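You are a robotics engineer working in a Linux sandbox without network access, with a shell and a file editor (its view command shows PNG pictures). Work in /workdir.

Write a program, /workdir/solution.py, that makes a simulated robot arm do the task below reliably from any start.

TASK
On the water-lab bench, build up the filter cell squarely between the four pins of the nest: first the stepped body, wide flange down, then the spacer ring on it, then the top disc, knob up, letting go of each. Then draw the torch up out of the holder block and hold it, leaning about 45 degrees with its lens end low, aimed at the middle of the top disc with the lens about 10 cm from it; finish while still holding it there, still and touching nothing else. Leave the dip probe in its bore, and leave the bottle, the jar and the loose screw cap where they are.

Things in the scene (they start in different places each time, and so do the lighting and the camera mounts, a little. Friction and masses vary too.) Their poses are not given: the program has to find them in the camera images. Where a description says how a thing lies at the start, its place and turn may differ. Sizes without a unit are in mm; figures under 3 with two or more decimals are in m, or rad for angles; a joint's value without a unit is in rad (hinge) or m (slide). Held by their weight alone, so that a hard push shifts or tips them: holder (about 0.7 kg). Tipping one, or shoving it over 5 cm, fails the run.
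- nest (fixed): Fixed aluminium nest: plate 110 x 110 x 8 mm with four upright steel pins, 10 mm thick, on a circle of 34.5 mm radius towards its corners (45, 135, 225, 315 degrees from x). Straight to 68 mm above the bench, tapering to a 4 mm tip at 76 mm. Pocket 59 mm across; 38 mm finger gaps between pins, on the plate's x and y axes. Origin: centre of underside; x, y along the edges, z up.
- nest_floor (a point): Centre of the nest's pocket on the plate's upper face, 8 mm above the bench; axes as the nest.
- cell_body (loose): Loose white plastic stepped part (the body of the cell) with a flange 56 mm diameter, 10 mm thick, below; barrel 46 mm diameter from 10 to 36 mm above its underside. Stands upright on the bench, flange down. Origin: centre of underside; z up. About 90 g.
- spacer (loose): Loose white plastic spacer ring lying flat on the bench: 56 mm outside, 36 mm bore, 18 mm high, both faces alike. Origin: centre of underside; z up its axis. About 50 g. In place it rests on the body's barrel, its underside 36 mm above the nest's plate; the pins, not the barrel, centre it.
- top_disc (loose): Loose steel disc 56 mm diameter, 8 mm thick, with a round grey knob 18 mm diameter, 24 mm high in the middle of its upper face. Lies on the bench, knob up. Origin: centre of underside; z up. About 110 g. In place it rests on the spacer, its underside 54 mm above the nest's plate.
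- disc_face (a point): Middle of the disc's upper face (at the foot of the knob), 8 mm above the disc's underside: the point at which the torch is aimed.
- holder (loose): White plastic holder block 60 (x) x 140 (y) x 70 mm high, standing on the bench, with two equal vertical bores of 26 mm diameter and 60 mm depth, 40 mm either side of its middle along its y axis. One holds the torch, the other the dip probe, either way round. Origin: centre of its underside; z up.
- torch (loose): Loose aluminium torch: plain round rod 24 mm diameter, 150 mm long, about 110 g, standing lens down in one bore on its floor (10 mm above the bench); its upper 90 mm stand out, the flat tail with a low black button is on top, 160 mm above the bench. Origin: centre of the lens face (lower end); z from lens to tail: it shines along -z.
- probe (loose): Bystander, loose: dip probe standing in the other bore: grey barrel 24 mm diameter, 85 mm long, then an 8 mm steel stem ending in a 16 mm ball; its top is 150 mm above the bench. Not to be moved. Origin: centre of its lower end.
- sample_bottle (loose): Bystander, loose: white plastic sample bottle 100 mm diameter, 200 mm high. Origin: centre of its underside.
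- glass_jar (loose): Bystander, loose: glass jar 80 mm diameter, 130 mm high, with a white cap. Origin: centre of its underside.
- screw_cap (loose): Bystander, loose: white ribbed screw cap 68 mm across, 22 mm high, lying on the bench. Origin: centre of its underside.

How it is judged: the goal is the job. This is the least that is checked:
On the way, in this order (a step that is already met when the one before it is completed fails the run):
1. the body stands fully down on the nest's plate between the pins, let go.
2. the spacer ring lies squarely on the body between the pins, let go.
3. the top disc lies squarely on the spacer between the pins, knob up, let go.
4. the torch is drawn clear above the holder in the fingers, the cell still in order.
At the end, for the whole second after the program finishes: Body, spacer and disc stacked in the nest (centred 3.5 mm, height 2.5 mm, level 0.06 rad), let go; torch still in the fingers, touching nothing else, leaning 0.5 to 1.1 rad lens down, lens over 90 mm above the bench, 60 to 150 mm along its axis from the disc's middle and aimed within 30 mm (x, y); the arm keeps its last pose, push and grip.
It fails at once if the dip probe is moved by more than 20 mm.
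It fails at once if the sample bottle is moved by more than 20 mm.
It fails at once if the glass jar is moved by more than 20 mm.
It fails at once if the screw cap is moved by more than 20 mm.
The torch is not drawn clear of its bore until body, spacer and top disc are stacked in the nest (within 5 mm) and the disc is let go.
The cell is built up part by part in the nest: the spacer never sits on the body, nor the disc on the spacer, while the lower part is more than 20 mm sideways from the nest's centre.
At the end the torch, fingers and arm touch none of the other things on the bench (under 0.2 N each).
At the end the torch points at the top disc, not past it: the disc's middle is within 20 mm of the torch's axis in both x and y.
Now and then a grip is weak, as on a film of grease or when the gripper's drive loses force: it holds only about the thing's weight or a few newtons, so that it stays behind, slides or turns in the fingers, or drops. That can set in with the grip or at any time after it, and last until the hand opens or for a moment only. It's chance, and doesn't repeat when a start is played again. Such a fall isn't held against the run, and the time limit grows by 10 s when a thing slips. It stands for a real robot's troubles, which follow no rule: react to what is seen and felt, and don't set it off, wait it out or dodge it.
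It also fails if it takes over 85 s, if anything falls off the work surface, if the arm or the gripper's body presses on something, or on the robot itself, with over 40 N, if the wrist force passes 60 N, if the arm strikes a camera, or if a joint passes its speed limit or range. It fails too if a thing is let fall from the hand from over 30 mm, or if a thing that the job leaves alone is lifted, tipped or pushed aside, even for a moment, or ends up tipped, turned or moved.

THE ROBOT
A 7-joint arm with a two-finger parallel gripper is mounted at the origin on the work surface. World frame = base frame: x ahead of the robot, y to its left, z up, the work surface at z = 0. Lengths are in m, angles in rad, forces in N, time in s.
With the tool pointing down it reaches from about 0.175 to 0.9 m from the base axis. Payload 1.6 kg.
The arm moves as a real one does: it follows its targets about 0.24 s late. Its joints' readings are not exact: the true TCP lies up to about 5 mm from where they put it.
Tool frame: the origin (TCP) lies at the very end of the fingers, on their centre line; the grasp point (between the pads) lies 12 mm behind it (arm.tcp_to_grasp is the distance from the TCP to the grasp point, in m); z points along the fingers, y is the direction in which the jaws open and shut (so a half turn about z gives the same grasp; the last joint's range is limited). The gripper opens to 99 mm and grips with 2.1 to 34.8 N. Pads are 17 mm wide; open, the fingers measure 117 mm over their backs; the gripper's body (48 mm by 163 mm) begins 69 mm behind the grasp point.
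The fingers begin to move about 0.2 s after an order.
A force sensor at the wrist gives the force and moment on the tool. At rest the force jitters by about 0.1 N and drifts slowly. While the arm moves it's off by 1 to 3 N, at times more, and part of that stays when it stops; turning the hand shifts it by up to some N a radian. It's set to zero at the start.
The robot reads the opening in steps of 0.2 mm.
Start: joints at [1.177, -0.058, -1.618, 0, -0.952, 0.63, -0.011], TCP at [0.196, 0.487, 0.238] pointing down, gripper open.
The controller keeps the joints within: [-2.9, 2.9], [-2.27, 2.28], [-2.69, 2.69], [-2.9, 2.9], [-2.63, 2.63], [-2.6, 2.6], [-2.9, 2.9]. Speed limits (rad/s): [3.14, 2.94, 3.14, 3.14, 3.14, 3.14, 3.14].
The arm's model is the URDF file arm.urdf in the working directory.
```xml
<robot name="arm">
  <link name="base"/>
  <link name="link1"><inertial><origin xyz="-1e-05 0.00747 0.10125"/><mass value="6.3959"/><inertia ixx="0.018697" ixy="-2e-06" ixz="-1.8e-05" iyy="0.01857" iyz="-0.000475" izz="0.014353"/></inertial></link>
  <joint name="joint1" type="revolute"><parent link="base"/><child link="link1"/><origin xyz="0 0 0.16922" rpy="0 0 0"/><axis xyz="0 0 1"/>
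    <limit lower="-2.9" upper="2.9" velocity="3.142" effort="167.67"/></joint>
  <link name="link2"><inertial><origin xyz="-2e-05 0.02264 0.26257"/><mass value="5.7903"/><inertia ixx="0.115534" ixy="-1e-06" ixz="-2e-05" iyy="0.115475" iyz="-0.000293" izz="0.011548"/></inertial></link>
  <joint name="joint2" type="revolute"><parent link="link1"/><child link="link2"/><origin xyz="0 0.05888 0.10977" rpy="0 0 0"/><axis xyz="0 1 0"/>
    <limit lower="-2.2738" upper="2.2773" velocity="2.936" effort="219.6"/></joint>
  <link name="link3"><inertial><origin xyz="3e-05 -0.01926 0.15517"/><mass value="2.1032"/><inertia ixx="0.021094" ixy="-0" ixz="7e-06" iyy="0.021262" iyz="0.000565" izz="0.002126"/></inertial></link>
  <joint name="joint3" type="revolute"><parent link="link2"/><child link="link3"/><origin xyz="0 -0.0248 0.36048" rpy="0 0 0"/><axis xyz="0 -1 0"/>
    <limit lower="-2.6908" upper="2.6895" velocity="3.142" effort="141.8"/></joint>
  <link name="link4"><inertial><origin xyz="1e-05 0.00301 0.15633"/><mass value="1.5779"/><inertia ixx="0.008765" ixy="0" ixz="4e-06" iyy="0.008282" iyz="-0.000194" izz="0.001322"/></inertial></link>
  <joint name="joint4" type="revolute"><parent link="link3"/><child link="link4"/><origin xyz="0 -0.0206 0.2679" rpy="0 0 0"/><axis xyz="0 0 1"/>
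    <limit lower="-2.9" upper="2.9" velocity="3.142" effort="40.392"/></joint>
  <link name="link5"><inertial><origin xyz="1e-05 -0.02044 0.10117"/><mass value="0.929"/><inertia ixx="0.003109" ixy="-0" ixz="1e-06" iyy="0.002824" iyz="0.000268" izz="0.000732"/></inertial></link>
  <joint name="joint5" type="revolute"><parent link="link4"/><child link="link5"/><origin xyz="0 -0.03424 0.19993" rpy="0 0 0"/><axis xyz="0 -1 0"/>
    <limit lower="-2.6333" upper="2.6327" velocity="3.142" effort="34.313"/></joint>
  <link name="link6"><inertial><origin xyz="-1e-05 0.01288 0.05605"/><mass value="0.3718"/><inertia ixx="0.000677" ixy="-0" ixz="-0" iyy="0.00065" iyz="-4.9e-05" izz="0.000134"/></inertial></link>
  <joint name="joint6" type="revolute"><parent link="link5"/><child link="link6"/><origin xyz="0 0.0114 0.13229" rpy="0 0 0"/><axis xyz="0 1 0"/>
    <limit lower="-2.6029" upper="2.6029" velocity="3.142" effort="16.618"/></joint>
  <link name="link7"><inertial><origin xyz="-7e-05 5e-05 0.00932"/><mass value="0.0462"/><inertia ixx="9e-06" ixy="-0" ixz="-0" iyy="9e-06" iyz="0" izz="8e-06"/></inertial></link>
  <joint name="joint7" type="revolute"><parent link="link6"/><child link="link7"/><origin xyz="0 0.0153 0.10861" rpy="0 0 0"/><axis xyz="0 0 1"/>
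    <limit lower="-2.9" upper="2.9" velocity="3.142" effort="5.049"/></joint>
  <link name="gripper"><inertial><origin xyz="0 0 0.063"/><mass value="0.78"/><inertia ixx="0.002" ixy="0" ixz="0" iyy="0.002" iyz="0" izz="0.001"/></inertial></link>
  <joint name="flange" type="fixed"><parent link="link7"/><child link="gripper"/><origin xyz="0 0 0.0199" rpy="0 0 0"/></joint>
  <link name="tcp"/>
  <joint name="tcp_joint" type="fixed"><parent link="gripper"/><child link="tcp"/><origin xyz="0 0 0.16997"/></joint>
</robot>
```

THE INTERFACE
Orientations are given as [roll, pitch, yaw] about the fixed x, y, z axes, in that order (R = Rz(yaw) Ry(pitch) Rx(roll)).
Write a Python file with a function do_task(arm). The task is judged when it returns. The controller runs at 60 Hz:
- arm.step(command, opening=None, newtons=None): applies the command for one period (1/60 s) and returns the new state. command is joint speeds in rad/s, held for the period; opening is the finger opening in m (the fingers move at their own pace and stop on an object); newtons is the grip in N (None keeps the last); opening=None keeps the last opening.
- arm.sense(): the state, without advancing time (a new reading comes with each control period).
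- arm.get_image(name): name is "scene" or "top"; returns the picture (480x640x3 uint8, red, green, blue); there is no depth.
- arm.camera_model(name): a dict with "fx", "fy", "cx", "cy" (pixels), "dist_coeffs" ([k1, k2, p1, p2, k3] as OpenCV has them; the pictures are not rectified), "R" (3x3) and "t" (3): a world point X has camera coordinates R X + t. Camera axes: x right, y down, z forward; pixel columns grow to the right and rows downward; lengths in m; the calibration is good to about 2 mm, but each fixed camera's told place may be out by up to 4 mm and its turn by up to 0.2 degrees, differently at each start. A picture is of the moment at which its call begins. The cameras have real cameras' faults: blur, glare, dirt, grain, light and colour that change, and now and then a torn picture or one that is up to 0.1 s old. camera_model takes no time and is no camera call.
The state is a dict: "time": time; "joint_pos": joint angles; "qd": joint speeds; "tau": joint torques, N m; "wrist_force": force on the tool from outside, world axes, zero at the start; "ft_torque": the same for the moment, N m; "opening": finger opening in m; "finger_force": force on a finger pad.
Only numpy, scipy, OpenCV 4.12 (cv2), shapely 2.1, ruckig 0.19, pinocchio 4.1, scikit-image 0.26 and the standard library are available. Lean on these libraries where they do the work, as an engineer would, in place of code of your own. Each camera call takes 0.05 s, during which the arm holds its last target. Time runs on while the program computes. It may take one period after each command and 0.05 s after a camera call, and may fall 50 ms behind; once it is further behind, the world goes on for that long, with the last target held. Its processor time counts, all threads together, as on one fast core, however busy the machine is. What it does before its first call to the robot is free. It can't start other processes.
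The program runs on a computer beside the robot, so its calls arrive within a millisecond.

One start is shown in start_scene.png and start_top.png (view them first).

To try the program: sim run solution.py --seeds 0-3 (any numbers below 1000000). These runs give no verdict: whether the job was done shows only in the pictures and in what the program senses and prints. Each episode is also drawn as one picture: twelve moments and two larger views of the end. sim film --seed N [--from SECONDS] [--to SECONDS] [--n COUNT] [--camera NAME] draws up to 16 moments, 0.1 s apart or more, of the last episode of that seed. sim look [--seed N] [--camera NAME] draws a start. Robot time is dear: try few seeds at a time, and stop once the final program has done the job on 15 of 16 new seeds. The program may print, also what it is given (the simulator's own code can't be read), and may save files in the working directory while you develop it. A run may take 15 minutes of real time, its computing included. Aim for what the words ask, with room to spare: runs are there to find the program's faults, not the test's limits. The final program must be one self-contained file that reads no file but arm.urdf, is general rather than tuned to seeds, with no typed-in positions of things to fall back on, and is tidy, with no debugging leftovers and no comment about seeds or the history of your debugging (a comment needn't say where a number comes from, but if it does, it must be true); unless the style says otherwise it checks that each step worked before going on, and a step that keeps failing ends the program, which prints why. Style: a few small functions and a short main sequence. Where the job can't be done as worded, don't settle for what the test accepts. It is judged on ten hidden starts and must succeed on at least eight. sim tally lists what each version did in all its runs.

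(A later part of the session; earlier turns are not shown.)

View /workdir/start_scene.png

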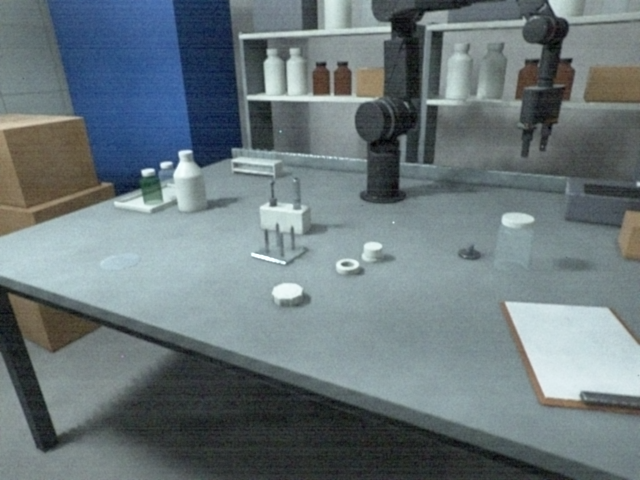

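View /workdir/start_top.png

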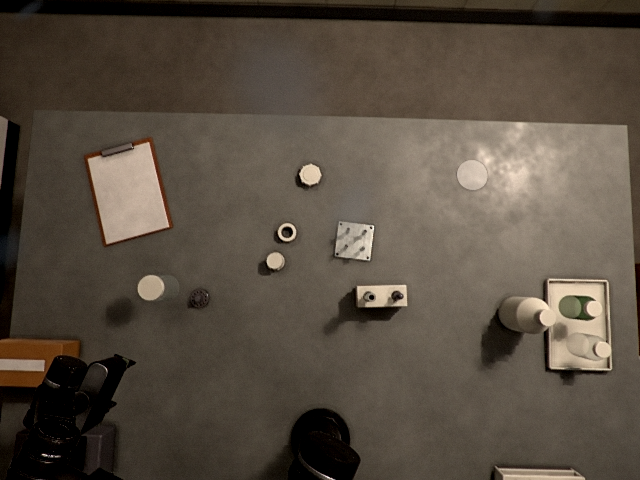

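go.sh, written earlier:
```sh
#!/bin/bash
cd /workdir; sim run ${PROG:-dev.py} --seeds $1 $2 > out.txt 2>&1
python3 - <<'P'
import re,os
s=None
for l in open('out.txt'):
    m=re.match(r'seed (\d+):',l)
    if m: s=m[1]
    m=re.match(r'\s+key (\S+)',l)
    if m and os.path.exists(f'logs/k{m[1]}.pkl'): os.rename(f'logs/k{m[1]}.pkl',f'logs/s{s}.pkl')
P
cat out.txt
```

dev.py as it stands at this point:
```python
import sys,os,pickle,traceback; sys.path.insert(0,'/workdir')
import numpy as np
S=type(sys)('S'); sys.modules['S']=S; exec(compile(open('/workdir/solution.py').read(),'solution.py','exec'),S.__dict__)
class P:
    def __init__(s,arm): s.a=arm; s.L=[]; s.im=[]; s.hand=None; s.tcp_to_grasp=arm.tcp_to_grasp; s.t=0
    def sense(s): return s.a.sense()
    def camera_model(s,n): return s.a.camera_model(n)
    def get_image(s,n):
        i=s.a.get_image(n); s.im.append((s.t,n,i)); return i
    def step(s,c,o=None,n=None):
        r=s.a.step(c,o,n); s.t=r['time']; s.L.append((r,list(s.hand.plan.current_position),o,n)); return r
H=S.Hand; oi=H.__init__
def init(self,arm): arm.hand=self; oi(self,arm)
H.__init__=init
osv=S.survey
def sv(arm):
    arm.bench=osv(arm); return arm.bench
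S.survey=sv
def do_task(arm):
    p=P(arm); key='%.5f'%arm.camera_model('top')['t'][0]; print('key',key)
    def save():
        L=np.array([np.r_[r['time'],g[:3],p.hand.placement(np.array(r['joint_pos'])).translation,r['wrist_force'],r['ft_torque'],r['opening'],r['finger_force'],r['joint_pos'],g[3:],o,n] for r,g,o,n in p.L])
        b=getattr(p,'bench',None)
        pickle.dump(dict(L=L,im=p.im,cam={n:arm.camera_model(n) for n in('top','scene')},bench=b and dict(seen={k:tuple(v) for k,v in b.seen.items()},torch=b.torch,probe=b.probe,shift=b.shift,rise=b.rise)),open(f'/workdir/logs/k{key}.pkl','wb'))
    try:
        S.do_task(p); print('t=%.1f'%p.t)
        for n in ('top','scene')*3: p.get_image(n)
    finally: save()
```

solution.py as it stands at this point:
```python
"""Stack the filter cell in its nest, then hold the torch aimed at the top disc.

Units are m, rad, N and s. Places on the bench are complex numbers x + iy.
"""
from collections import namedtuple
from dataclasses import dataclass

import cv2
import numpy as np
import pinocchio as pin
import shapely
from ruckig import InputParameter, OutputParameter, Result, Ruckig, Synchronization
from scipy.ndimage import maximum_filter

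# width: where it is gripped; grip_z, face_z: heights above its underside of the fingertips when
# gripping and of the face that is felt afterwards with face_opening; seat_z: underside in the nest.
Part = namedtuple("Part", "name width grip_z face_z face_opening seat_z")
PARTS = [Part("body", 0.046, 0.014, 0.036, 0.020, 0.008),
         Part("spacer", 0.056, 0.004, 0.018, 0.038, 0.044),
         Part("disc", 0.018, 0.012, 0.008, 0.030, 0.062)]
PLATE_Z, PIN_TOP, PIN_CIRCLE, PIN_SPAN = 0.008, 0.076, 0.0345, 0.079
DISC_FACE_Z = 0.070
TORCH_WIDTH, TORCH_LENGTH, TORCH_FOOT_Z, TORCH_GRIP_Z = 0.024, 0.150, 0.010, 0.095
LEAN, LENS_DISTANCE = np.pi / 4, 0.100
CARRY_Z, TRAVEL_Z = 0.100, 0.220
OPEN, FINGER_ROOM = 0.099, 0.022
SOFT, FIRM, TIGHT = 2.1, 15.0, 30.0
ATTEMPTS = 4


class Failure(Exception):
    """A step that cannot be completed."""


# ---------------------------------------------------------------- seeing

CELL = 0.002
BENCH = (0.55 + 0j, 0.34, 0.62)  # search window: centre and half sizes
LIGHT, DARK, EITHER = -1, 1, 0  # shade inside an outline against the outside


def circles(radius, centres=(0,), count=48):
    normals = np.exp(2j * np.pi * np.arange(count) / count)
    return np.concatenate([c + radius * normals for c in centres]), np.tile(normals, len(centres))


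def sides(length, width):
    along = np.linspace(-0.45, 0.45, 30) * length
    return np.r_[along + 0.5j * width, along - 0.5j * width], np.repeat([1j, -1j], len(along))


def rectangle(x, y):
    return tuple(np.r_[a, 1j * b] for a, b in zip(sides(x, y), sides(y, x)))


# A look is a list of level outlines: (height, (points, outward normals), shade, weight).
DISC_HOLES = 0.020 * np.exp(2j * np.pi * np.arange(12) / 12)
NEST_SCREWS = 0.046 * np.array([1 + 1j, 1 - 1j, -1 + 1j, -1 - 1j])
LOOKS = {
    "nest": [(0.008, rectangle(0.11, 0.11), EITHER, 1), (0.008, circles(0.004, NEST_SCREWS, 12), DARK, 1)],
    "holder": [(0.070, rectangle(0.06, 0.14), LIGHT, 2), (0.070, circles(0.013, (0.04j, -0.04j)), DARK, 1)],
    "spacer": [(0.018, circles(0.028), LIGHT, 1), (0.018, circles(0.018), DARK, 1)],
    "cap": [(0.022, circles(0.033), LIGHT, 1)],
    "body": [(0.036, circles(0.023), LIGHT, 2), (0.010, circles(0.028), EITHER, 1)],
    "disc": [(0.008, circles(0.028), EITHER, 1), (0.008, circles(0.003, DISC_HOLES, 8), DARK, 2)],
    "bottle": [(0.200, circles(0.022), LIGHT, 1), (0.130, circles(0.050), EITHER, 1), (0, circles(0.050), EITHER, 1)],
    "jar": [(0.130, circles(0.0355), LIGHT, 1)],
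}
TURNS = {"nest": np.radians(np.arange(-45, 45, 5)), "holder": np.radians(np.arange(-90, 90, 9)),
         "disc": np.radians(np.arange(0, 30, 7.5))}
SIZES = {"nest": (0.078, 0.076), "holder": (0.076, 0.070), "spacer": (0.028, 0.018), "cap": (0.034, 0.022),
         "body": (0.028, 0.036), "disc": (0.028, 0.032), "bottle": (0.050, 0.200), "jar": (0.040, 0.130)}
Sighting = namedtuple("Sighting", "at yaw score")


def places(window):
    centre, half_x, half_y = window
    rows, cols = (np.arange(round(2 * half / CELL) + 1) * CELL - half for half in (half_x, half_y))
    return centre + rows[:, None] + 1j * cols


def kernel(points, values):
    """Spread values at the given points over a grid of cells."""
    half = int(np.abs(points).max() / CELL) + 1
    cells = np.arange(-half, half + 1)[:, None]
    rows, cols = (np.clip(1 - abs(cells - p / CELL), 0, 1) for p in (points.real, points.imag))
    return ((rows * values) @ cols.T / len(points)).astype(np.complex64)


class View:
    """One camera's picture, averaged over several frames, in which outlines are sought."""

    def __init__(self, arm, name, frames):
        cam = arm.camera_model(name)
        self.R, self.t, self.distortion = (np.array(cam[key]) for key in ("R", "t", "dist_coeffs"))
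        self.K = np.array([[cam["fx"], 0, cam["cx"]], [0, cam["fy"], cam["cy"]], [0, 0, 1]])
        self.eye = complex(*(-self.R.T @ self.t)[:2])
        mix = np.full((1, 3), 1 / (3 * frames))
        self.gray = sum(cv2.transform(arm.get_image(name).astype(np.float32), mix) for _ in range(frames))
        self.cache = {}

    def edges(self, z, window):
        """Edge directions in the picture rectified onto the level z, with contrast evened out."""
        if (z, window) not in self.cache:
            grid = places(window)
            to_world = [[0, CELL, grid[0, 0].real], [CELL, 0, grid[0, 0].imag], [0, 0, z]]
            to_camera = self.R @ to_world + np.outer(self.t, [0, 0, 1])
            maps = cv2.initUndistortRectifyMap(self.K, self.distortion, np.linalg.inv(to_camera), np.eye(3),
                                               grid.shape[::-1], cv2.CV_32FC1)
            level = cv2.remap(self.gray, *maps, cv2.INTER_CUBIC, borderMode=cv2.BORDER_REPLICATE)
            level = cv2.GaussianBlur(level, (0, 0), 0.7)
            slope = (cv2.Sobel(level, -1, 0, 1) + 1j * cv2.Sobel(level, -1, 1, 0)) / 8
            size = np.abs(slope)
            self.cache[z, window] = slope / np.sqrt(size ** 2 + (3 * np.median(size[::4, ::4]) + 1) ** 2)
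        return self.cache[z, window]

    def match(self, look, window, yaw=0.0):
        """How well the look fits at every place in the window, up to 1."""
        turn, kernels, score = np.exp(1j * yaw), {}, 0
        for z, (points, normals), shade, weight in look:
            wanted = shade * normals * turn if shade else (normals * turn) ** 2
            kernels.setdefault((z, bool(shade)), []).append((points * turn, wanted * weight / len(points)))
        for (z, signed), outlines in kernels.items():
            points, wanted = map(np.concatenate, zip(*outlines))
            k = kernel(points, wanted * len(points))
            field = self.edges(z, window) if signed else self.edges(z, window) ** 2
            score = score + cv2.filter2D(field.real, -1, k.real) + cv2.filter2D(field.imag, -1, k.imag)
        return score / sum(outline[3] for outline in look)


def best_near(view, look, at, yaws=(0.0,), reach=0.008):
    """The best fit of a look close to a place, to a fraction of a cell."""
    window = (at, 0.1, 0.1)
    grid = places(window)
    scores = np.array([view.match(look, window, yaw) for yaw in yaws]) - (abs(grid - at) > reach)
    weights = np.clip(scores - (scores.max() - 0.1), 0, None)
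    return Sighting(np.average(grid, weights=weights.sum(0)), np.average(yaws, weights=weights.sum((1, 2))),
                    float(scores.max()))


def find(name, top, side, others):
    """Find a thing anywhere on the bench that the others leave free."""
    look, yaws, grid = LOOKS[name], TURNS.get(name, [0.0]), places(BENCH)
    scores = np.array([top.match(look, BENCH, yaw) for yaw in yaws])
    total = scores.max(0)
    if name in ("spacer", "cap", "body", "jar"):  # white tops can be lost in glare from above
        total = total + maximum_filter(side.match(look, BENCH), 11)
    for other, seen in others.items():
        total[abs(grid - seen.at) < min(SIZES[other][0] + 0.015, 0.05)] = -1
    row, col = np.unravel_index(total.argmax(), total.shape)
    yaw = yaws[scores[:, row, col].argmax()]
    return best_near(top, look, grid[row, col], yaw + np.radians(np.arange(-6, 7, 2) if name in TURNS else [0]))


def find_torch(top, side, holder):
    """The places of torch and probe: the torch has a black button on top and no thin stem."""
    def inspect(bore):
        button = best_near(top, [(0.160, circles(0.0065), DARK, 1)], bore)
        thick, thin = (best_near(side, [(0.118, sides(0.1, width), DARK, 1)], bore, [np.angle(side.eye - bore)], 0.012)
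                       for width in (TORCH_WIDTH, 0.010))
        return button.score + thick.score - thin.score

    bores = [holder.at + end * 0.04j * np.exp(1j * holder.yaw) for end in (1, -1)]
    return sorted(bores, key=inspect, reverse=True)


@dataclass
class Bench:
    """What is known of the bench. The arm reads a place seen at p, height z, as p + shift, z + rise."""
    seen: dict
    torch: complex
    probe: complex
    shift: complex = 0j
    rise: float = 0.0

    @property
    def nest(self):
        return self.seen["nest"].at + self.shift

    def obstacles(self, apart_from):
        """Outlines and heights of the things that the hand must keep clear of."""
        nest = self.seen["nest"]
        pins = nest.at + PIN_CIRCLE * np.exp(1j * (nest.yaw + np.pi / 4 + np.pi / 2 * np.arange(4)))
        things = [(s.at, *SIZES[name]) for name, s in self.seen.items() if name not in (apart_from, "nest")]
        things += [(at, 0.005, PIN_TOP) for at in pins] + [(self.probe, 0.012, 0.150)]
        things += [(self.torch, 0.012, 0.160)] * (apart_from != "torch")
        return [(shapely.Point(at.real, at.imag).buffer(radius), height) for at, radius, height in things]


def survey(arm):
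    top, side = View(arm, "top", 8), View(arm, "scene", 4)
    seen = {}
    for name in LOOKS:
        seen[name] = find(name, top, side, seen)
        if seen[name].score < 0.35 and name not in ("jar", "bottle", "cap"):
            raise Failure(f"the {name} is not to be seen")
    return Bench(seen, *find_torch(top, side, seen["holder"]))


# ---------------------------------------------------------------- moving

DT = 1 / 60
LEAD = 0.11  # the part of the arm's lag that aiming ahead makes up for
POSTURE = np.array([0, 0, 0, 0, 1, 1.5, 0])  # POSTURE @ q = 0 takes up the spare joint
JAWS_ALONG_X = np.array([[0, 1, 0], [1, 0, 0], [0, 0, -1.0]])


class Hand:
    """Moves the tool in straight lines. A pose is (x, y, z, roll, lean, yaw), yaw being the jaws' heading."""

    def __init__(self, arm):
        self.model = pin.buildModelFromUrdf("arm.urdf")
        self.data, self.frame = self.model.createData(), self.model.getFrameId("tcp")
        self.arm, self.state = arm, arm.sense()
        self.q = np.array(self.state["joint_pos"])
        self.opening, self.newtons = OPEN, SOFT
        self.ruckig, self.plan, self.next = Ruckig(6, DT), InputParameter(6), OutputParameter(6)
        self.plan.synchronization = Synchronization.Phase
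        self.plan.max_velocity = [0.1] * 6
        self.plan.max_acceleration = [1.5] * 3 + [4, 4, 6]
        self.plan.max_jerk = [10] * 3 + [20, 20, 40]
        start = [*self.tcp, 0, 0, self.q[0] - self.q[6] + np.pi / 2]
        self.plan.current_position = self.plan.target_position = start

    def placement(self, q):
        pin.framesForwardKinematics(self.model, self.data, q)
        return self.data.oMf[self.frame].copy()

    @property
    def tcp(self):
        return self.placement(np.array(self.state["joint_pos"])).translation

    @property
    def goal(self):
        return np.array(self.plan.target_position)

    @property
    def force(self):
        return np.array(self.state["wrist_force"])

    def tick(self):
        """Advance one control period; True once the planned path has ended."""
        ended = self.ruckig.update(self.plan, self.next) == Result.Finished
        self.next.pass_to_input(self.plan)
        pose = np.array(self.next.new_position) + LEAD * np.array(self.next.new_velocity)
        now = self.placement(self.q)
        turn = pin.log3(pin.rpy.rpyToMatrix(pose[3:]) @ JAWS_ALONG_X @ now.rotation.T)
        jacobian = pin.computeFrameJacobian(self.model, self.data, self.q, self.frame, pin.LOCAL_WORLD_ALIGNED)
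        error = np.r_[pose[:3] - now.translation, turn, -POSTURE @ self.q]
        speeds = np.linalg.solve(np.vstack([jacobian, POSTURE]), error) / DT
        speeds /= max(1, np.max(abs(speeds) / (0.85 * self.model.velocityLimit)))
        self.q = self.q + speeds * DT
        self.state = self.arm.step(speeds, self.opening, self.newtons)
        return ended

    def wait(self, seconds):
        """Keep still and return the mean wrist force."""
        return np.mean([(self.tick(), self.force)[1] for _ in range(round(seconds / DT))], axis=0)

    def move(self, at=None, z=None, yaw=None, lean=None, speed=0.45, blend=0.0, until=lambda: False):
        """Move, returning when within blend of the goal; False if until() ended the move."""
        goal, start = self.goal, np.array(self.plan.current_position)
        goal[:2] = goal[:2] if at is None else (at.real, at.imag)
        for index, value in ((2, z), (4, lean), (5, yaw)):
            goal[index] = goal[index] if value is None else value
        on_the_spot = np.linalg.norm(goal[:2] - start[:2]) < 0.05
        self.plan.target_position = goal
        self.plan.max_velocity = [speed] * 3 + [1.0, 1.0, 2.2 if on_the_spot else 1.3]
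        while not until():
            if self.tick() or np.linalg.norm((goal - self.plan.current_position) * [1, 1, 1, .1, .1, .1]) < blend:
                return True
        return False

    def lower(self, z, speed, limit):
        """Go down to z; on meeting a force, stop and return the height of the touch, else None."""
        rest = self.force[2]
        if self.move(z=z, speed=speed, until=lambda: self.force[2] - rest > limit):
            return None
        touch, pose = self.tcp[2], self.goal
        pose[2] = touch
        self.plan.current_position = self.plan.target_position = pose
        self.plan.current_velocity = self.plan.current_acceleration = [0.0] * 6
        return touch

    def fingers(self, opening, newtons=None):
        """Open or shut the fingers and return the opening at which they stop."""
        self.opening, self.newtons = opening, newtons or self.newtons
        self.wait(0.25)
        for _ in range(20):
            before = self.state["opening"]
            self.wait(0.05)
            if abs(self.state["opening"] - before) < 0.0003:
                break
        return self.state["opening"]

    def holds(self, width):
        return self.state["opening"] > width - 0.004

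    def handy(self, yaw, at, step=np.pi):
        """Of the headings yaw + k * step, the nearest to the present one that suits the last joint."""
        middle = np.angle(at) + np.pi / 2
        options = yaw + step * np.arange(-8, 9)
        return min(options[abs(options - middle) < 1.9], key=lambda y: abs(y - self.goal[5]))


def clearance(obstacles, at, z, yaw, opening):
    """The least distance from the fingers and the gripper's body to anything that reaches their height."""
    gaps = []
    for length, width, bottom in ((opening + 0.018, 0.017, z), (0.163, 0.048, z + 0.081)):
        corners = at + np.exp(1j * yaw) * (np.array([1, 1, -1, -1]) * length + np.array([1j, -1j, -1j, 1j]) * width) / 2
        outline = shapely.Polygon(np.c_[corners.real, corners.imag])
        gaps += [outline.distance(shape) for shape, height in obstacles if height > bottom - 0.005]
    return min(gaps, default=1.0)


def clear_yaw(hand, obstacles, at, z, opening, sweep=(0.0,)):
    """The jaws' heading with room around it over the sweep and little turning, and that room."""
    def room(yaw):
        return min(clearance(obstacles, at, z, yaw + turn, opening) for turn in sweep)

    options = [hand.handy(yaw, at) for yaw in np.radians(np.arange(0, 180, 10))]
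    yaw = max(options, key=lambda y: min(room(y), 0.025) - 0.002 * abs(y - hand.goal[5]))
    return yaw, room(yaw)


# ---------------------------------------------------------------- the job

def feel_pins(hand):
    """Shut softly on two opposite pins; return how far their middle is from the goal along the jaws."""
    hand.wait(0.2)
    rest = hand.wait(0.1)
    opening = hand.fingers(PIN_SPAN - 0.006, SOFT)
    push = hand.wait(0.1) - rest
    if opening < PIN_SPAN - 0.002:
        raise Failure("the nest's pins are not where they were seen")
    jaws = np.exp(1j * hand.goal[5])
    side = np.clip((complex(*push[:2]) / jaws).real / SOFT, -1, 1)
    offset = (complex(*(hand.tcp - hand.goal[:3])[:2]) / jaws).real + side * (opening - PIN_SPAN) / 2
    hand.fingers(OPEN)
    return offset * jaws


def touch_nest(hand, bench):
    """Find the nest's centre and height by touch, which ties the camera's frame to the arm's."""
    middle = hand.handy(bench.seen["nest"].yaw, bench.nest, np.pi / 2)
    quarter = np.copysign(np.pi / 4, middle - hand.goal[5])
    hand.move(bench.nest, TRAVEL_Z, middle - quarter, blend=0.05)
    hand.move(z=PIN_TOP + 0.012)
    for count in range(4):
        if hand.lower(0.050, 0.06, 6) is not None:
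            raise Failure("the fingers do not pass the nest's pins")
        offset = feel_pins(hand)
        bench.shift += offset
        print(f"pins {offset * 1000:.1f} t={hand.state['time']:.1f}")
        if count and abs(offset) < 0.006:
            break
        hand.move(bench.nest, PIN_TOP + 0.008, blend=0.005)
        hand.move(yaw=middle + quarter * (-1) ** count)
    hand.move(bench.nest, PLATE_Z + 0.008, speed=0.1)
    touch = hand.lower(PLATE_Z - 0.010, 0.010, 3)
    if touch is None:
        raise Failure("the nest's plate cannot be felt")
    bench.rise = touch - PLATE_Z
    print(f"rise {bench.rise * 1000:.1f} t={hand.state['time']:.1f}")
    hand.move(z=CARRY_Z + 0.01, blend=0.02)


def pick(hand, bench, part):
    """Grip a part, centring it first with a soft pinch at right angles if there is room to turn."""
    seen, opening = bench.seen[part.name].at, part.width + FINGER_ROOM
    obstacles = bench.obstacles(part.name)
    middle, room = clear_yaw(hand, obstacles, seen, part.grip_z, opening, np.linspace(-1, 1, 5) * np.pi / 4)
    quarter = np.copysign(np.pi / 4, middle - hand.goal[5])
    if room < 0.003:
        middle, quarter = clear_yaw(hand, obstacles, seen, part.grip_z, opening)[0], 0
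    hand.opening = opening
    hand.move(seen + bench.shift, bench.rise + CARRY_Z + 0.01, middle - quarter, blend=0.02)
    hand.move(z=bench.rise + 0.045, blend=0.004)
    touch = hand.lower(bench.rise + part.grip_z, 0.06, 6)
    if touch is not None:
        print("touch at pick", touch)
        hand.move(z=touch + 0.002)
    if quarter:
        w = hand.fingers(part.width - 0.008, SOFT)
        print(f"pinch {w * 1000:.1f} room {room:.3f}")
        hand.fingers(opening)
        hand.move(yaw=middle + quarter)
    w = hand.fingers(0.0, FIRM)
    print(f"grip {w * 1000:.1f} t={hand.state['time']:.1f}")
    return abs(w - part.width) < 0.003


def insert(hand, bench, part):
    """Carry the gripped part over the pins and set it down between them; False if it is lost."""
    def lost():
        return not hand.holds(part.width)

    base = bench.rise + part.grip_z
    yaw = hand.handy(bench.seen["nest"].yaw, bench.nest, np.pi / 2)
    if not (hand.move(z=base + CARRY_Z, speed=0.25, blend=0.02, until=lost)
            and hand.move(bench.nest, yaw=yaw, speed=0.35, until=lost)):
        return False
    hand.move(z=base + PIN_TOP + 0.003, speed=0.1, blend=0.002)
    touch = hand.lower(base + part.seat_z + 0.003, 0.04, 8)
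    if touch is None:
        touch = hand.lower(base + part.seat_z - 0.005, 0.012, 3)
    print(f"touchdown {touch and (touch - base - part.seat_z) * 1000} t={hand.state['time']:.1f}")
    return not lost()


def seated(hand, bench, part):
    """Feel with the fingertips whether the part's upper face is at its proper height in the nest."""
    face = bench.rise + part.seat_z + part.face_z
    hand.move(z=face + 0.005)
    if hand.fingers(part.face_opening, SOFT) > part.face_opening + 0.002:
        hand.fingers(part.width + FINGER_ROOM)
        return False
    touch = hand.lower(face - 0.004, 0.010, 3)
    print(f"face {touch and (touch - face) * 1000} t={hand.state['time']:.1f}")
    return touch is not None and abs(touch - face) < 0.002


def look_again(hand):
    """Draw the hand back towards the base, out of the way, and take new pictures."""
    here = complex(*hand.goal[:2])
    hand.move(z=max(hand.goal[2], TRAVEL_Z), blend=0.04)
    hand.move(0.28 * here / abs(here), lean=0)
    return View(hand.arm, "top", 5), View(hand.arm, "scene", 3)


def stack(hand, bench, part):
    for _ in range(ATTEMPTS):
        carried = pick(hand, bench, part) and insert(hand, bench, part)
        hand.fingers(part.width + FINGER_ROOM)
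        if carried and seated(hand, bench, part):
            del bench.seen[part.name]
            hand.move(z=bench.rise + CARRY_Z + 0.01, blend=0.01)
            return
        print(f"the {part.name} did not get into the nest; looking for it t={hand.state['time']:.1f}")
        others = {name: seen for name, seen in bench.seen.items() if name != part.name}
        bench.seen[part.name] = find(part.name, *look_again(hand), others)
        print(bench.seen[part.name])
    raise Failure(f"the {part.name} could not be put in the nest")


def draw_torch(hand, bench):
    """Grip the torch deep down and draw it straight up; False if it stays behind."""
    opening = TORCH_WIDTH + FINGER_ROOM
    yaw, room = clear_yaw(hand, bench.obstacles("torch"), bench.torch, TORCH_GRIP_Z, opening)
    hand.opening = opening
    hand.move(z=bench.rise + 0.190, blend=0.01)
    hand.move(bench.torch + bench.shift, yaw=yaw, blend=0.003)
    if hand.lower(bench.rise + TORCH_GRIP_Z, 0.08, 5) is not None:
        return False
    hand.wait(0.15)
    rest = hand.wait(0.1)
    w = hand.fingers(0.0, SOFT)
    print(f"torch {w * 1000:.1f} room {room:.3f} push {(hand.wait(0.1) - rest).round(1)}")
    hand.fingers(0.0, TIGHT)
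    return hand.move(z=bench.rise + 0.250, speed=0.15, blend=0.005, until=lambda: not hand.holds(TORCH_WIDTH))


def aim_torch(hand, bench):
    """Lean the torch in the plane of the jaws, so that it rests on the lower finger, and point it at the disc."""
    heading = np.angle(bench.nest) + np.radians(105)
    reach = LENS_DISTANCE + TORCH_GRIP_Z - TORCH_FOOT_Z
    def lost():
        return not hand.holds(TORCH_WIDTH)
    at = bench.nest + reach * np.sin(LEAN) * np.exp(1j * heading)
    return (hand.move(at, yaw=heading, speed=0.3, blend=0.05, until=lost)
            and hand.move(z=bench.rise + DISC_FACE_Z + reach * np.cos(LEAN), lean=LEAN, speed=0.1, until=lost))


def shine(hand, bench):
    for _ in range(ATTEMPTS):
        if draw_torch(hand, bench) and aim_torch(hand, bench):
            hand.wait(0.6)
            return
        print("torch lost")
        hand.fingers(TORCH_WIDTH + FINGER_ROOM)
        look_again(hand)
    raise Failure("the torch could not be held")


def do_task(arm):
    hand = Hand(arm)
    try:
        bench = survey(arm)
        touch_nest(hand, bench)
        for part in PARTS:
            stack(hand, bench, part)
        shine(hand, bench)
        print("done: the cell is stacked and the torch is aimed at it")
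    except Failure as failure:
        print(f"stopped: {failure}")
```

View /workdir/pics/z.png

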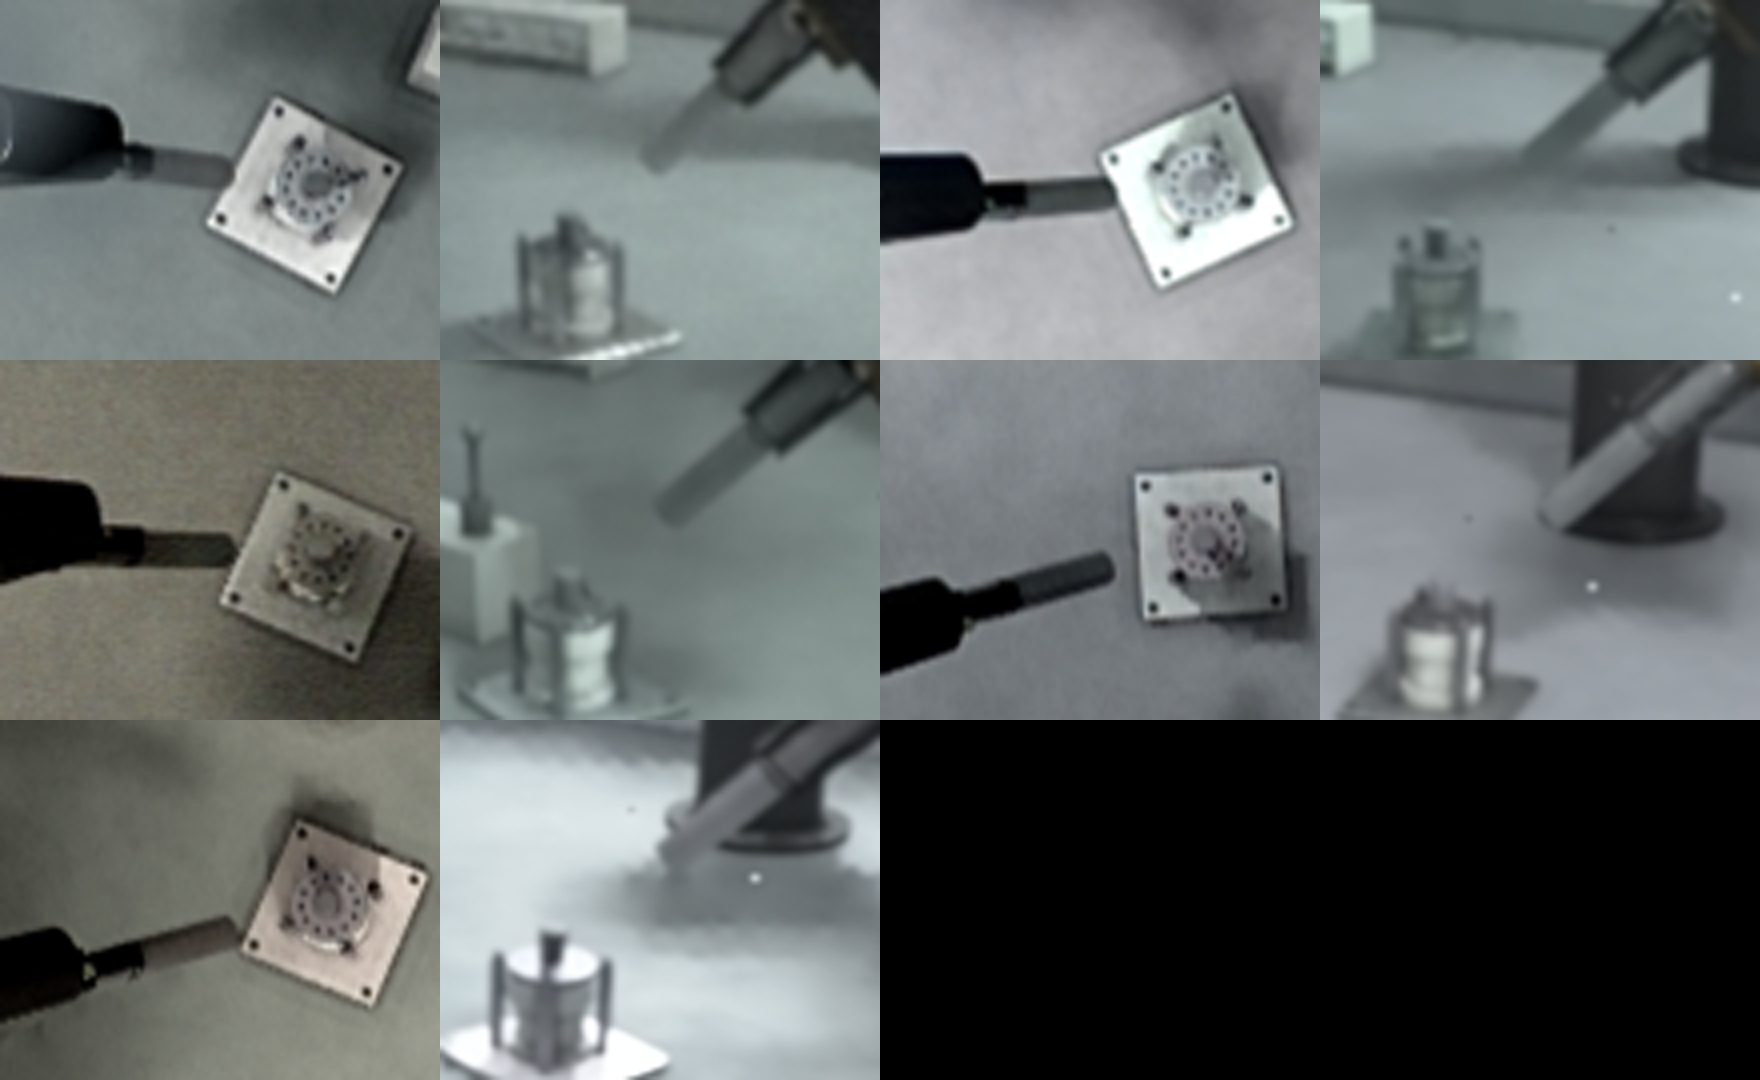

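```bash
cd /workdir; python3 - <<'E'
s=open('solution.py').read()
# ---- view in another frame, simpler kernel
s=s.replace('''    def edges(self, z, window):''','''    def within(self, rotation, origin):
        """The same picture with coordinates taken in another frame."""
        view = copy(self)
        view.R, view.t, view.cache = self.R @ rotation, self.R @ origin + self.t, {}
        return view

    def edges(self, z, window):''')
s=s.replace("from dataclasses import","from copy import copy\nfrom dataclasses import")
s=s.replace("@ cols.T / len(points)).astype","@ cols.T).astype").replace('''            points, wanted = map(np.concatenate, zip(*outlines))
            k = kernel(points, wanted * len(points))
''','''            k = kernel(*map(np.concatenate, zip(*outlines)))
''')
s=s.replace("self.eye = complex(*(-self.R.T @ self.t)[:2])","self.eye = -self.R.T @ self.t")
s=s.replace("[np.angle(side.eye - bore)]","[facing]").replace("        button = best_near(","        facing = np.angle(complex(*side.eye[:2]) - bore)\n        button = best_near(")
a=s.index("    def wait(self, seconds)"); b=s.index("    def handy(")
s=s[:a]+'''    def wait(self, seconds):
        """Keep to the plan for a while and return the mean wrist force."""
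        forces = []
        for _ in range(round(seconds / DT)):
            self.tick()
            forces.append(self.state["wrist_force"])
        return np.mean(forces, axis=0)

    def move(self, at=None, z=None, yaw=None, lean=0.0, roll=0.0, speed=0.45, blend=0.0, until=lambda: False):
        """Move, returning when within blend of the goal; False if until() ended the move."""
        goal, start = self.goal, np.array(self.plan.current_position)
        if at is not None:
            goal[:2] = at.real, at.imag
        goal[2:] = goal[2] if z is None else z, roll, lean, goal[5] if yaw is None else yaw
        on_the_spot = np.linalg.norm(goal[:2] - start[:2]) < 0.05
        self.plan.target_position = goal
        self.plan.max_velocity = [speed] * 3 + [1.0, 1.0, 2.2 if on_the_spot else 1.3]
        while not until():
            if self.tick() or np.linalg.norm((goal - self.plan.current_position) * [1, 1, 1, .1, .1, .1]) < blend:
                return True
        return False

    def lower(self, z, speed, limit, until=lambda: False):
        """Go down to z. If a force or until() ends the move, stop there and return that height, else None."""
        rest = self.state["wrist_force"][2]
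        if self.move(z=z, speed=speed, until=lambda: self.state["wrist_force"][2] - rest > limit or until()):
            return None
        pose = self.goal
        pose[2] = self.tcp[2]
        self.plan.current_position = self.plan.target_position = pose
        self.plan.current_velocity = self.plan.current_acceleration = [0.0] * 6
        return pose[2]

    def fingers(self, opening, newtons=SOFT):
        """Open or shut the fingers and return the opening at which they stop."""
        self.opening, self.newtons = opening, newtons
        self.wait(0.25)
        for _ in range(20):
            before = self.state["opening"]
            self.wait(0.05)
            if abs(self.state["opening"] - before) < 0.0003:
                break
        return self.state["opening"]

    def grip(self, width, newtons):
        """Grip a thing of this width; False if that is not what the fingers find."""
        self.width = width
        return abs(self.fingers(0.0, newtons) - width) < 0.003

    def empty(self):
        return self.state["opening"] < self.width - 0.004

    def weak(self):
        return self.state["finger_force"] < 0.7 * self.newtons

'''+s[b:]
s=s.replace('''    @property
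    def force(self):
        return np.array(self.state["wrist_force"])

''','')
s=s.replace("self.opening, self.newtons = OPEN, SOFT","self.opening, self.newtons, self.width = OPEN, SOFT, 0.0")
a=s.index("# ---------------------------------------------------------------- the job")
s=s[:a]+'''# ---------------------------------------------------------------- the job

def feel_pins(hand):
    """Go down around two opposite pins and shut softly on them.

    Returns how far their middle lies from the hand along the jaws, and whether that was measured or guessed."""
    jaws, moment = np.exp(1j * hand.goal[5]), np.array(hand.state["ft_torque"])
    if hand.lower(0.050, 0.06, 6) is not None:  # a finger has landed on a pin: the moment tells which
        twist = complex(*(hand.state["ft_torque"] - moment)[:2])
        return -0.006 * np.sign((twist / jaws).imag) * jaws, False
    hand.wait(0.2)
    rest = hand.wait(0.1)
    spare = hand.fingers(PIN_SPAN - 0.006) - PIN_SPAN
    push = complex(*(hand.wait(0.1) - rest)[:2])
    yielded = complex(*(hand.tcp - hand.goal[:3])[:2])
    offset = (yielded / jaws).real + np.clip((push / jaws).real / SOFT, -1, 1) * spare / 2
    hand.fingers(OPEN)
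    return (offset * jaws, True) if spare > -0.002 else (0j, False)


def touch_nest(hand, bench):
    """Find the nest's centre and height by touch, which ties the camera's frame to the arm's."""
    middle = hand.handy(bench.seen["nest"].yaw, bench.nest, np.pi / 2)
    quarter, measured_before = np.copysign(np.pi / 4, middle - hand.goal[5]), False
    hand.move(bench.nest, TRAVEL_Z, middle - quarter, blend=0.05)
    hand.move(z=PIN_TOP + 0.012)
    for count in range(6):
        offset, measured = feel_pins(hand)
        bench.shift += offset
        print(f"pins {offset * 1000:.1f} {measured} t={hand.state['time']:.1f}")
        if measured and measured_before and abs(offset) < 0.006:
            break
        measured_before = measured
        hand.move(bench.nest, PIN_TOP + 0.010, blend=0.005)
        hand.move(yaw=middle + quarter * (-1) ** count)
    else:
        raise Failure("the nest's pins are not where they were seen")
    hand.move(bench.nest, PLATE_Z + 0.009, speed=0.1)
    touch = hand.lower(PLATE_Z - 0.010, 0.010, 3)
    if touch is None:
        raise Failure("the nest's plate cannot be felt")
    bench.rise = touch - PLATE_Z
    print(f"rise {bench.rise * 1000:.1f} t={hand.state['time']:.1f}")


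def pick(hand, bench, part):
    """Grip a part, centring it first with a soft pinch at right angles if there is room to turn."""
    seen, opening = bench.seen[part.name].at, part.width + FINGER_ROOM
    obstacles = bench.obstacles(part.name)
    middle, room = clear_yaw(hand, obstacles, seen, part.grip_z, opening, np.linspace(-1, 1, 5) * np.pi / 4)
    quarter = np.copysign(np.pi / 4, middle - hand.goal[5])
    if room < 0.003:
        middle, quarter = clear_yaw(hand, obstacles, seen, part.grip_z, opening)[0], 0
    hand.move(z=max(hand.goal[2], bench.rise + 0.115), blend=0.01)
    hand.opening = opening
    hand.move(seen + bench.shift, bench.rise + 0.115, middle - quarter, blend=0.02)
    hand.move(z=bench.rise + 0.050, blend=0.004)
    touch = hand.lower(bench.rise + part.grip_z, 0.06, 6)
    if touch is not None:
        print("touch at pick", touch)
        hand.move(z=touch + 0.002)
    if quarter:
        w = hand.fingers(part.width - 0.008)
        print(f"pinch {w * 1000:.1f} room {room:.3f}")
        hand.fingers(opening)
        hand.move(yaw=middle + quarter)
    return hand.grip(part.width, FIRM)


def set_down(hand, z):
    """Lower what is held until it is felt to rest, expected at hand height z; return the height reached."""
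    if hand.lower(z + 0.003, 0.05, 8, hand.empty) is None:
        hand.lower(z - 0.004, 0.012, 3, hand.empty)
    return hand.tcp[2]


def insert(hand, bench, part):
    """Carry the gripped part into the nest. If the grip weakens in lifting or the pins bar the way, put it back.

    Either way the part ends up resting on something or has left the fingers. True if it got to the nest."""
    home, base = hand.goal, bench.rise + part.grip_z
    yaw = hand.handy(bench.seen["nest"].yaw, bench.nest, np.pi / 2)
    if hand.move(z=base + CARRY_Z, speed=0.25, blend=0.015, until=hand.weak):
        if not hand.move(bench.nest, yaw=yaw, speed=0.35, until=hand.empty):
            return False
        height = set_down(hand, base + part.seat_z) - base
        print(f"touchdown {(height - part.seat_z) * 1000:.1f} t={hand.state['time']:.1f}")
        if hand.empty() or height < PIN_TOP - 0.009:
            return True
        hand.move(z=base + CARRY_Z, speed=0.15)
        hand.move(complex(*home[:2]), yaw=home[5], speed=0.35)
    set_down(hand, home[2])
    return False


def seated(hand, bench, part):
    """Feel with the fingertips whether the part's upper face is at its proper height in the nest."""
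    face = bench.rise + part.seat_z + part.face_z
    if hand.lower(face + 0.005, 0.06, 6) is not None:
        return False
    if hand.fingers(part.face_opening) > part.face_opening + 0.002:
        hand.fingers(part.width + FINGER_ROOM)
        return False
    touch = hand.lower(face - 0.004, 0.010, 3)
    print(f"face {touch and (touch - face) * 1000} t={hand.state['time']:.1f}")
    return touch is not None and abs(touch - face) < 0.002


def look_again(hand):
    """Draw the empty hand back towards the base, out of the way, and take new pictures."""
    here = complex(*hand.plan.current_position[:2])
    hand.move(here, max(hand.goal[2], TRAVEL_Z), blend=0.03)
    hand.move(0.28 * here / abs(here), yaw=hand.handy(np.angle(here) + np.pi / 2, here))
    return View(hand.arm, "top", 5), View(hand.arm, "scene", 3)


def stack(hand, bench, part):
    for _ in range(ATTEMPTS):
        in_nest = pick(hand, bench, part) and insert(hand, bench, part)
        hand.fingers(part.width + FINGER_ROOM)
        if in_nest and seated(hand, bench, part):
            del bench.seen[part.name]
            return
        print(f"the {part.name} did not get into the nest; looking for it t={hand.state['time']:.1f}")
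        others = {name: seen for name, seen in bench.seen.items() if name != part.name}
        bench.seen[part.name] = find(part.name, *look_again(hand), others)
        print(bench.seen[part.name])
    raise Failure(f"the {part.name} could not be put in the nest")


def draw_torch(hand, bench):
    """Grip the torch deep down and draw it straight up, lowering it and gripping anew if the grip weakens."""
    opening, grip_z = TORCH_WIDTH + FINGER_ROOM, bench.rise + TORCH_GRIP_Z
    yaw, room = clear_yaw(hand, bench.obstacles("torch"), bench.torch, TORCH_GRIP_Z, opening)
    hand.move(z=max(hand.goal[2], bench.rise + 0.190), blend=0.01)
    hand.opening = opening
    hand.move(bench.torch + bench.shift, bench.rise + 0.190, yaw, blend=0.003)
    if hand.lower(grip_z, 0.08, 5) is not None:
        return False
    for _ in range(ATTEMPTS):
        hand.fingers(0.0)
        if not hand.grip(TORCH_WIDTH, TIGHT):
            return False
        if hand.move(z=bench.rise + 0.270, speed=0.2, blend=0.02, until=hand.weak):
            return True
        print("the grip on the torch is weak; taking it anew")
        hand.lower(grip_z, 0.08, 5, hand.empty)
        if hand.empty():
            return False
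        hand.fingers(TORCH_WIDTH + 0.006)
    return False


def aim(hand, bench, turn, reach, distance, speed):
    """Point the torch at the disc from a distance; False if it drops on the way.

    The torch is turned by turn about the jaws' axis from the fingers' line; its lens is reach from the pads.
    Held along the fingers it is leaned in the plane of the jaws, so that it rests on the lower finger."""
    heading = np.angle(bench.nest) + np.radians(105)
    across = np.copysign(LEAN, turn) if abs(turn) > 1 else 0.0
    roll, lean, yaw = across - turn, LEAN - abs(across), heading + 2 * across
    back = np.array([np.sin(LEAN) * np.cos(heading), np.sin(LEAN) * np.sin(heading), np.cos(LEAN)])
    pads = [bench.nest.real, bench.nest.imag, bench.rise + DISC_FACE_Z] + (distance + reach) * back
    tcp = pads + pin.rpy.rpyToMatrix(roll, lean, yaw) @ [0, 0, -hand.arm.tcp_to_grasp]
    return hand.move(complex(*tcp[:2]), tcp[2], yaw, lean, roll, speed, until=hand.empty)


def shine(hand, bench):
    for _ in range(ATTEMPTS):
        turn, reach = 0.0, TORCH_GRIP_Z - TORCH_FOOT_Z + hand.arm.tcp_to_grasp
        if draw_torch(hand, bench) and aim(hand, bench, turn, reach, LENS_DISTANCE + 0.06, 0.35):
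            hand.wait(0.25)
            View(hand.arm, "top", 4), View(hand.arm, "scene", 2)
            aim(hand, bench, turn, reach, LENS_DISTANCE, 0.15)
            hand.wait(0.6)
            return
        print("torch lost")
        hand.fingers(TORCH_WIDTH + FINGER_ROOM)
        look_again(hand)
        hand.wait(2)
        look_again(hand)
        break
    raise Failure("the torch could not be held")


'''+s[s.index("def do_task"):]
s=s.replace("CARRY_Z, TRAVEL_Z = 0.100, 0.220","CARRY_Z, TRAVEL_Z = 0.097, 0.220")
open('solution.py','w').write(s)

d=open('dev.py').read()
d=d.replace('''        r=s.a.step(c,o,n);''','''        o=s.fault(o)
        r=s.a.step(c,o,n);''').replace('''H=S.Hand;''','''    def fault(s,o):
        # FAULTS: {part: distance of the hand from the nest, or ('t', seconds after the grip)}; opens the hand once
        h=s.hand
        if not hasattr(s,'f'): s.f=dict(eval(open('/workdir/faults.txt').read()).get(s.key,{})); s.until=0; s.g=None
        name={.046:'body',.056:'spacer',.018:'disc',.024:'torch'}.get(h.width)
        if o==0 and h.newtons>5 and s.L[-1][0]['finger_force']>10:
            s.g=s.g or s.t
            if name in s.f:
                v=s.f[name]; d=abs(complex(*h.plan.current_position[:2])-s.bench.nest)
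                if (s.t-s.g>v[1]) if type(v) is tuple else d<v:
                    s.until=s.t+(v[2] if type(v) is tuple and len(v)>2 else .35); s.w=h.width+(v[3] if type(v) is tuple and len(v)>3 else .004); del s.f[name]; print('INJECT',name,round(s.t,2),round(d,3))
        else: s.g=None
        return s.w if s.t<s.until else o
H=S.Hand;''').replace("print('key',key)","print('key',key); p.key=keys.get(key)").replace("class P:","import glob\nkeys={'%.5f'%pickle.load(open(f,'rb'))['cam']['top']['t'][0]:int(f.split('/s')[-1][:-4]) for f in glob.glob('/workdir/data/s*.pkl')}\nclass P:")
open('dev.py','w').write(d)
E
cat > faults.txt <<'E'
{5:{'body':('t',.6),'torch':('t',1.6)},6:{'spacer':.2,'disc':.19,'torch':('t',2.0)},7:{'body':.19,'torch':('t',1.2)},8:{'disc':('t',.4),'torch':('t',2.6)}}
E
time ./go.sh 5-8
```

```text
seed 5: stopped at 20.32 s: the program stopped with an error, or used up its computing time (20.32 s, 1.27 s of it while the program computed)
  peaks (forces smoothed over 0.04 s; joint_speed as a share of its limit): {'wrist_N': 9.95, 'joint_speed': 0.7}
  printed:
    Traceback (most recent call last):
      File "/workdir/dev.py", line 42, in do_task
        S.do_task(p); print('t=%.1f'%p.t)
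        ~~~~~~~~~^^^
      File "solution.py", line 532, in do_task
        stack(hand, bench, part)
        ~~~~~^^^^^^^^^^^^^^^^^^^
      File "solution.py", line 459, in stack
        in_nest = pick(hand, bench, part) and insert(hand, bench, part)
                  ~~~~^^^^^^^^^^^^^^^^^^^
      File "solution.py", line 394, in pick
        hand.move(z=max(hand.goal[2], bench.rise + 0.115), blend=0.01)
        ~~~~~~~~~^^^^^^^^^^^^^^^^^^^^^^^^^^^^^^^^^^^^^^^^^^^^^^^^^^^^^
      File "solution.py", line 277, in move
        if self.tick() or np.linalg.norm((goal - self.plan.current_position) * [1, 1, 1, .1, .1, .1]) < blend:
           ~~~~~~~~~^^
      File "solution.py", line 246, in tick
        ended = self.ruckig.update(self.plan, self.next) == Result.Finished
                ~~~~~~~~~~~~~~~~~~^^^^^^^^^^^^^^^^^^^^^^
    ruckig.RuckigError: 
    [ruckig] error in step 2 in dof: 0 for t sync: 0.000000 input: 
    inp.synchronization = Synchronization.Phase
    inp.current_position = [0.2799865289381129, 0.002746563887367919, 0.22, 0, 0, 1.580605640847758]
    inp.current_velocity = [2.775557561562891e-16, 5.551115123125783e-17, 0, 0, 0, -1.110223024625157e-16]
    inp.current_acceleration = [0, 0, 0, 0, 0, 0]
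    inp.target_position = [0.2799865289381127, 0.00274656388736784, 0.22, 0, 0, 1.580605640847758]
    inp.target_velocity = [0, 0, 0, 0, 0, 0]
    inp.target_acceleration = [0, 0, 0, 0, 0, 0]
    inp.max_velocity = [0.45, 0.45, 0.45, 1, 1, 2.2]
    inp.max_acceleration = [1.5, 1.5, 1.5, 4, 4, 6]
    inp.max_jerk = [10, 10, 10, 20, 20, 40]
    inp.max_position = [inf, inf, inf, inf, inf, inf]
    inp.min_position = [-inf, -inf, -inf, -inf, -inf, -inf]
    
    key -0.01797
    pins 0.9-1.4j True t=6.0
    pins 3.2+2.1j True t=9.6
    rise 3.5 t=10.8
    pinch 46.0 room 0.028
    INJECT body 16.68 0.257
    the body did not get into the nest; looking for it t=18.0
    Sighting(at=np.complex128(0.5474476626696656+0.2030915809511131j), yaw=np.float64(0.0), score=0.8431282043457031)
seed 6: ran (69.97 s, 1.55 s of it while the program computed)
  peaks (forces smoothed over 0.04 s; joint_speed as a share of its limit): {'wrist_N': 12.13, 'joint_speed': 0.7}
  printed:
    key -0.03104
    pins 0.6-0.8j True t=6.1
    pins 3.4+2.7j True t=9.7
    rise 3.2 t=11.0
    pinch 46.0 room 0.060
    touchdown 0.2 t=19.7
    face -0.1680978126901364 t=22.1
    pinch 56.9 room 0.024
    INJECT spacer 28.53 0.197
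    the spacer did not get into the nest; looking for it t=29.9
    Sighting(at=np.complex128(0.5666088373364385+0.1764264290950496j), yaw=np.float64(0.0), score=0.9854599237442017)
    pinch 54.7 room 0.025
    touchdown 0.1 t=39.8
    face -0.13821488686091565 t=42.0
    pinch 17.8 room 0.142
    INJECT disc 47.88 0.188
    the disc did not get into the nest; looking for it t=49.0
    Sighting(at=np.complex128(0.544488247700479+0.20400000000000007j), yaw=np.float64(0.37759874880581656), score=0.6281412243843079)
    pinch 17.8 room 0.078
    touchdown 0.1 t=58.5
    face -0.1140506288242471 t=60.2
    INJECT torch 65.67 0.129
    done: the cell is stacked and the torch is aimed at it
    t=68.4
seed 7: ran (66.37 s, 1.4 s of it while the program computed)
  peaks (forces smoothed over 0.04 s; joint_speed as a share of its limit): {'wrist_N': 12.1, 'joint_speed': 0.7}
  printed:
    key -0.00956
    pins 0.4-0.7j True t=6.2
    pins 4.0+2.3j True t=9.8
    rise 3.2 t=11.1
    pinch 46.0 room 0.126
    INJECT body 17.31 0.189
    the body did not get into the nest; looking for it t=18.6
    Sighting(at=np.complex128(0.5514556377911244+0.007362422565281046j), yaw=np.float64(0.0), score=0.8901426196098328)
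    pinch 46.0 room 0.027
    touchdown 0.1 t=29.7
    face -0.16005151664077316 t=32.1
    pinch 54.7 room 0.064
    touchdown -0.1 t=41.6
    face -0.05422611236918784 t=43.9
    pinch 17.8 room 0.076
    touchdown 0.3 t=52.5
    face -0.13179604428459335 t=54.3
    INJECT torch 58.83 0.281
    torch lost
    stopped: the torch could not be held
    t=64.4
seed 8: ran (62.13 s, 1.47 s of it while the program computed)
  peaks (forces smoothed over 0.04 s; joint_speed as a share of its limit): {'wrist_N': 11.18, 'joint_speed': 0.7}
  printed:
    key -0.02074
    pins 2.7-1.5j True t=6.0
    pins 2.4+4.5j True t=9.6
    rise 3.2 t=10.9
    pinch 46.0 room 0.109
    touchdown 0.2 t=20.4
    face -0.05422228093151377 t=22.8
    pinch 57.1 room 0.067
    touchdown 0.0 t=31.2
    face -0.005650767156001324 t=33.5
    pinch 17.8 room 0.099
    INJECT disc 39.03 0.168
    the disc did not get into the nest; looking for it t=40.2
    Sighting(at=np.complex128(0.458+0.1307677517325897j), yaw=np.float64(0.04869702068051274), score=0.7216355204582214)
    pinch 17.8 room 0.096
    touchdown 0.3 t=50.3
    face -0.010383408910685787 t=52.0
    INJECT torch 58.23 0.076
    done: the cell is stacked and the torch is aimed at it
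    t=60.5
seed 5 drawn, picture: /workdir/pics/film_30_5.png
seed 6 drawn, picture: /workdir/pics/film_30_6.png
seed 7 drawn, picture: /workdir/pics/film_30_7.png
seed 8 drawn, picture: /workdir/pics/film_30_8.png
4 run

real	2m12.413s
user	0m0.097s
sys	0m0.037s
```

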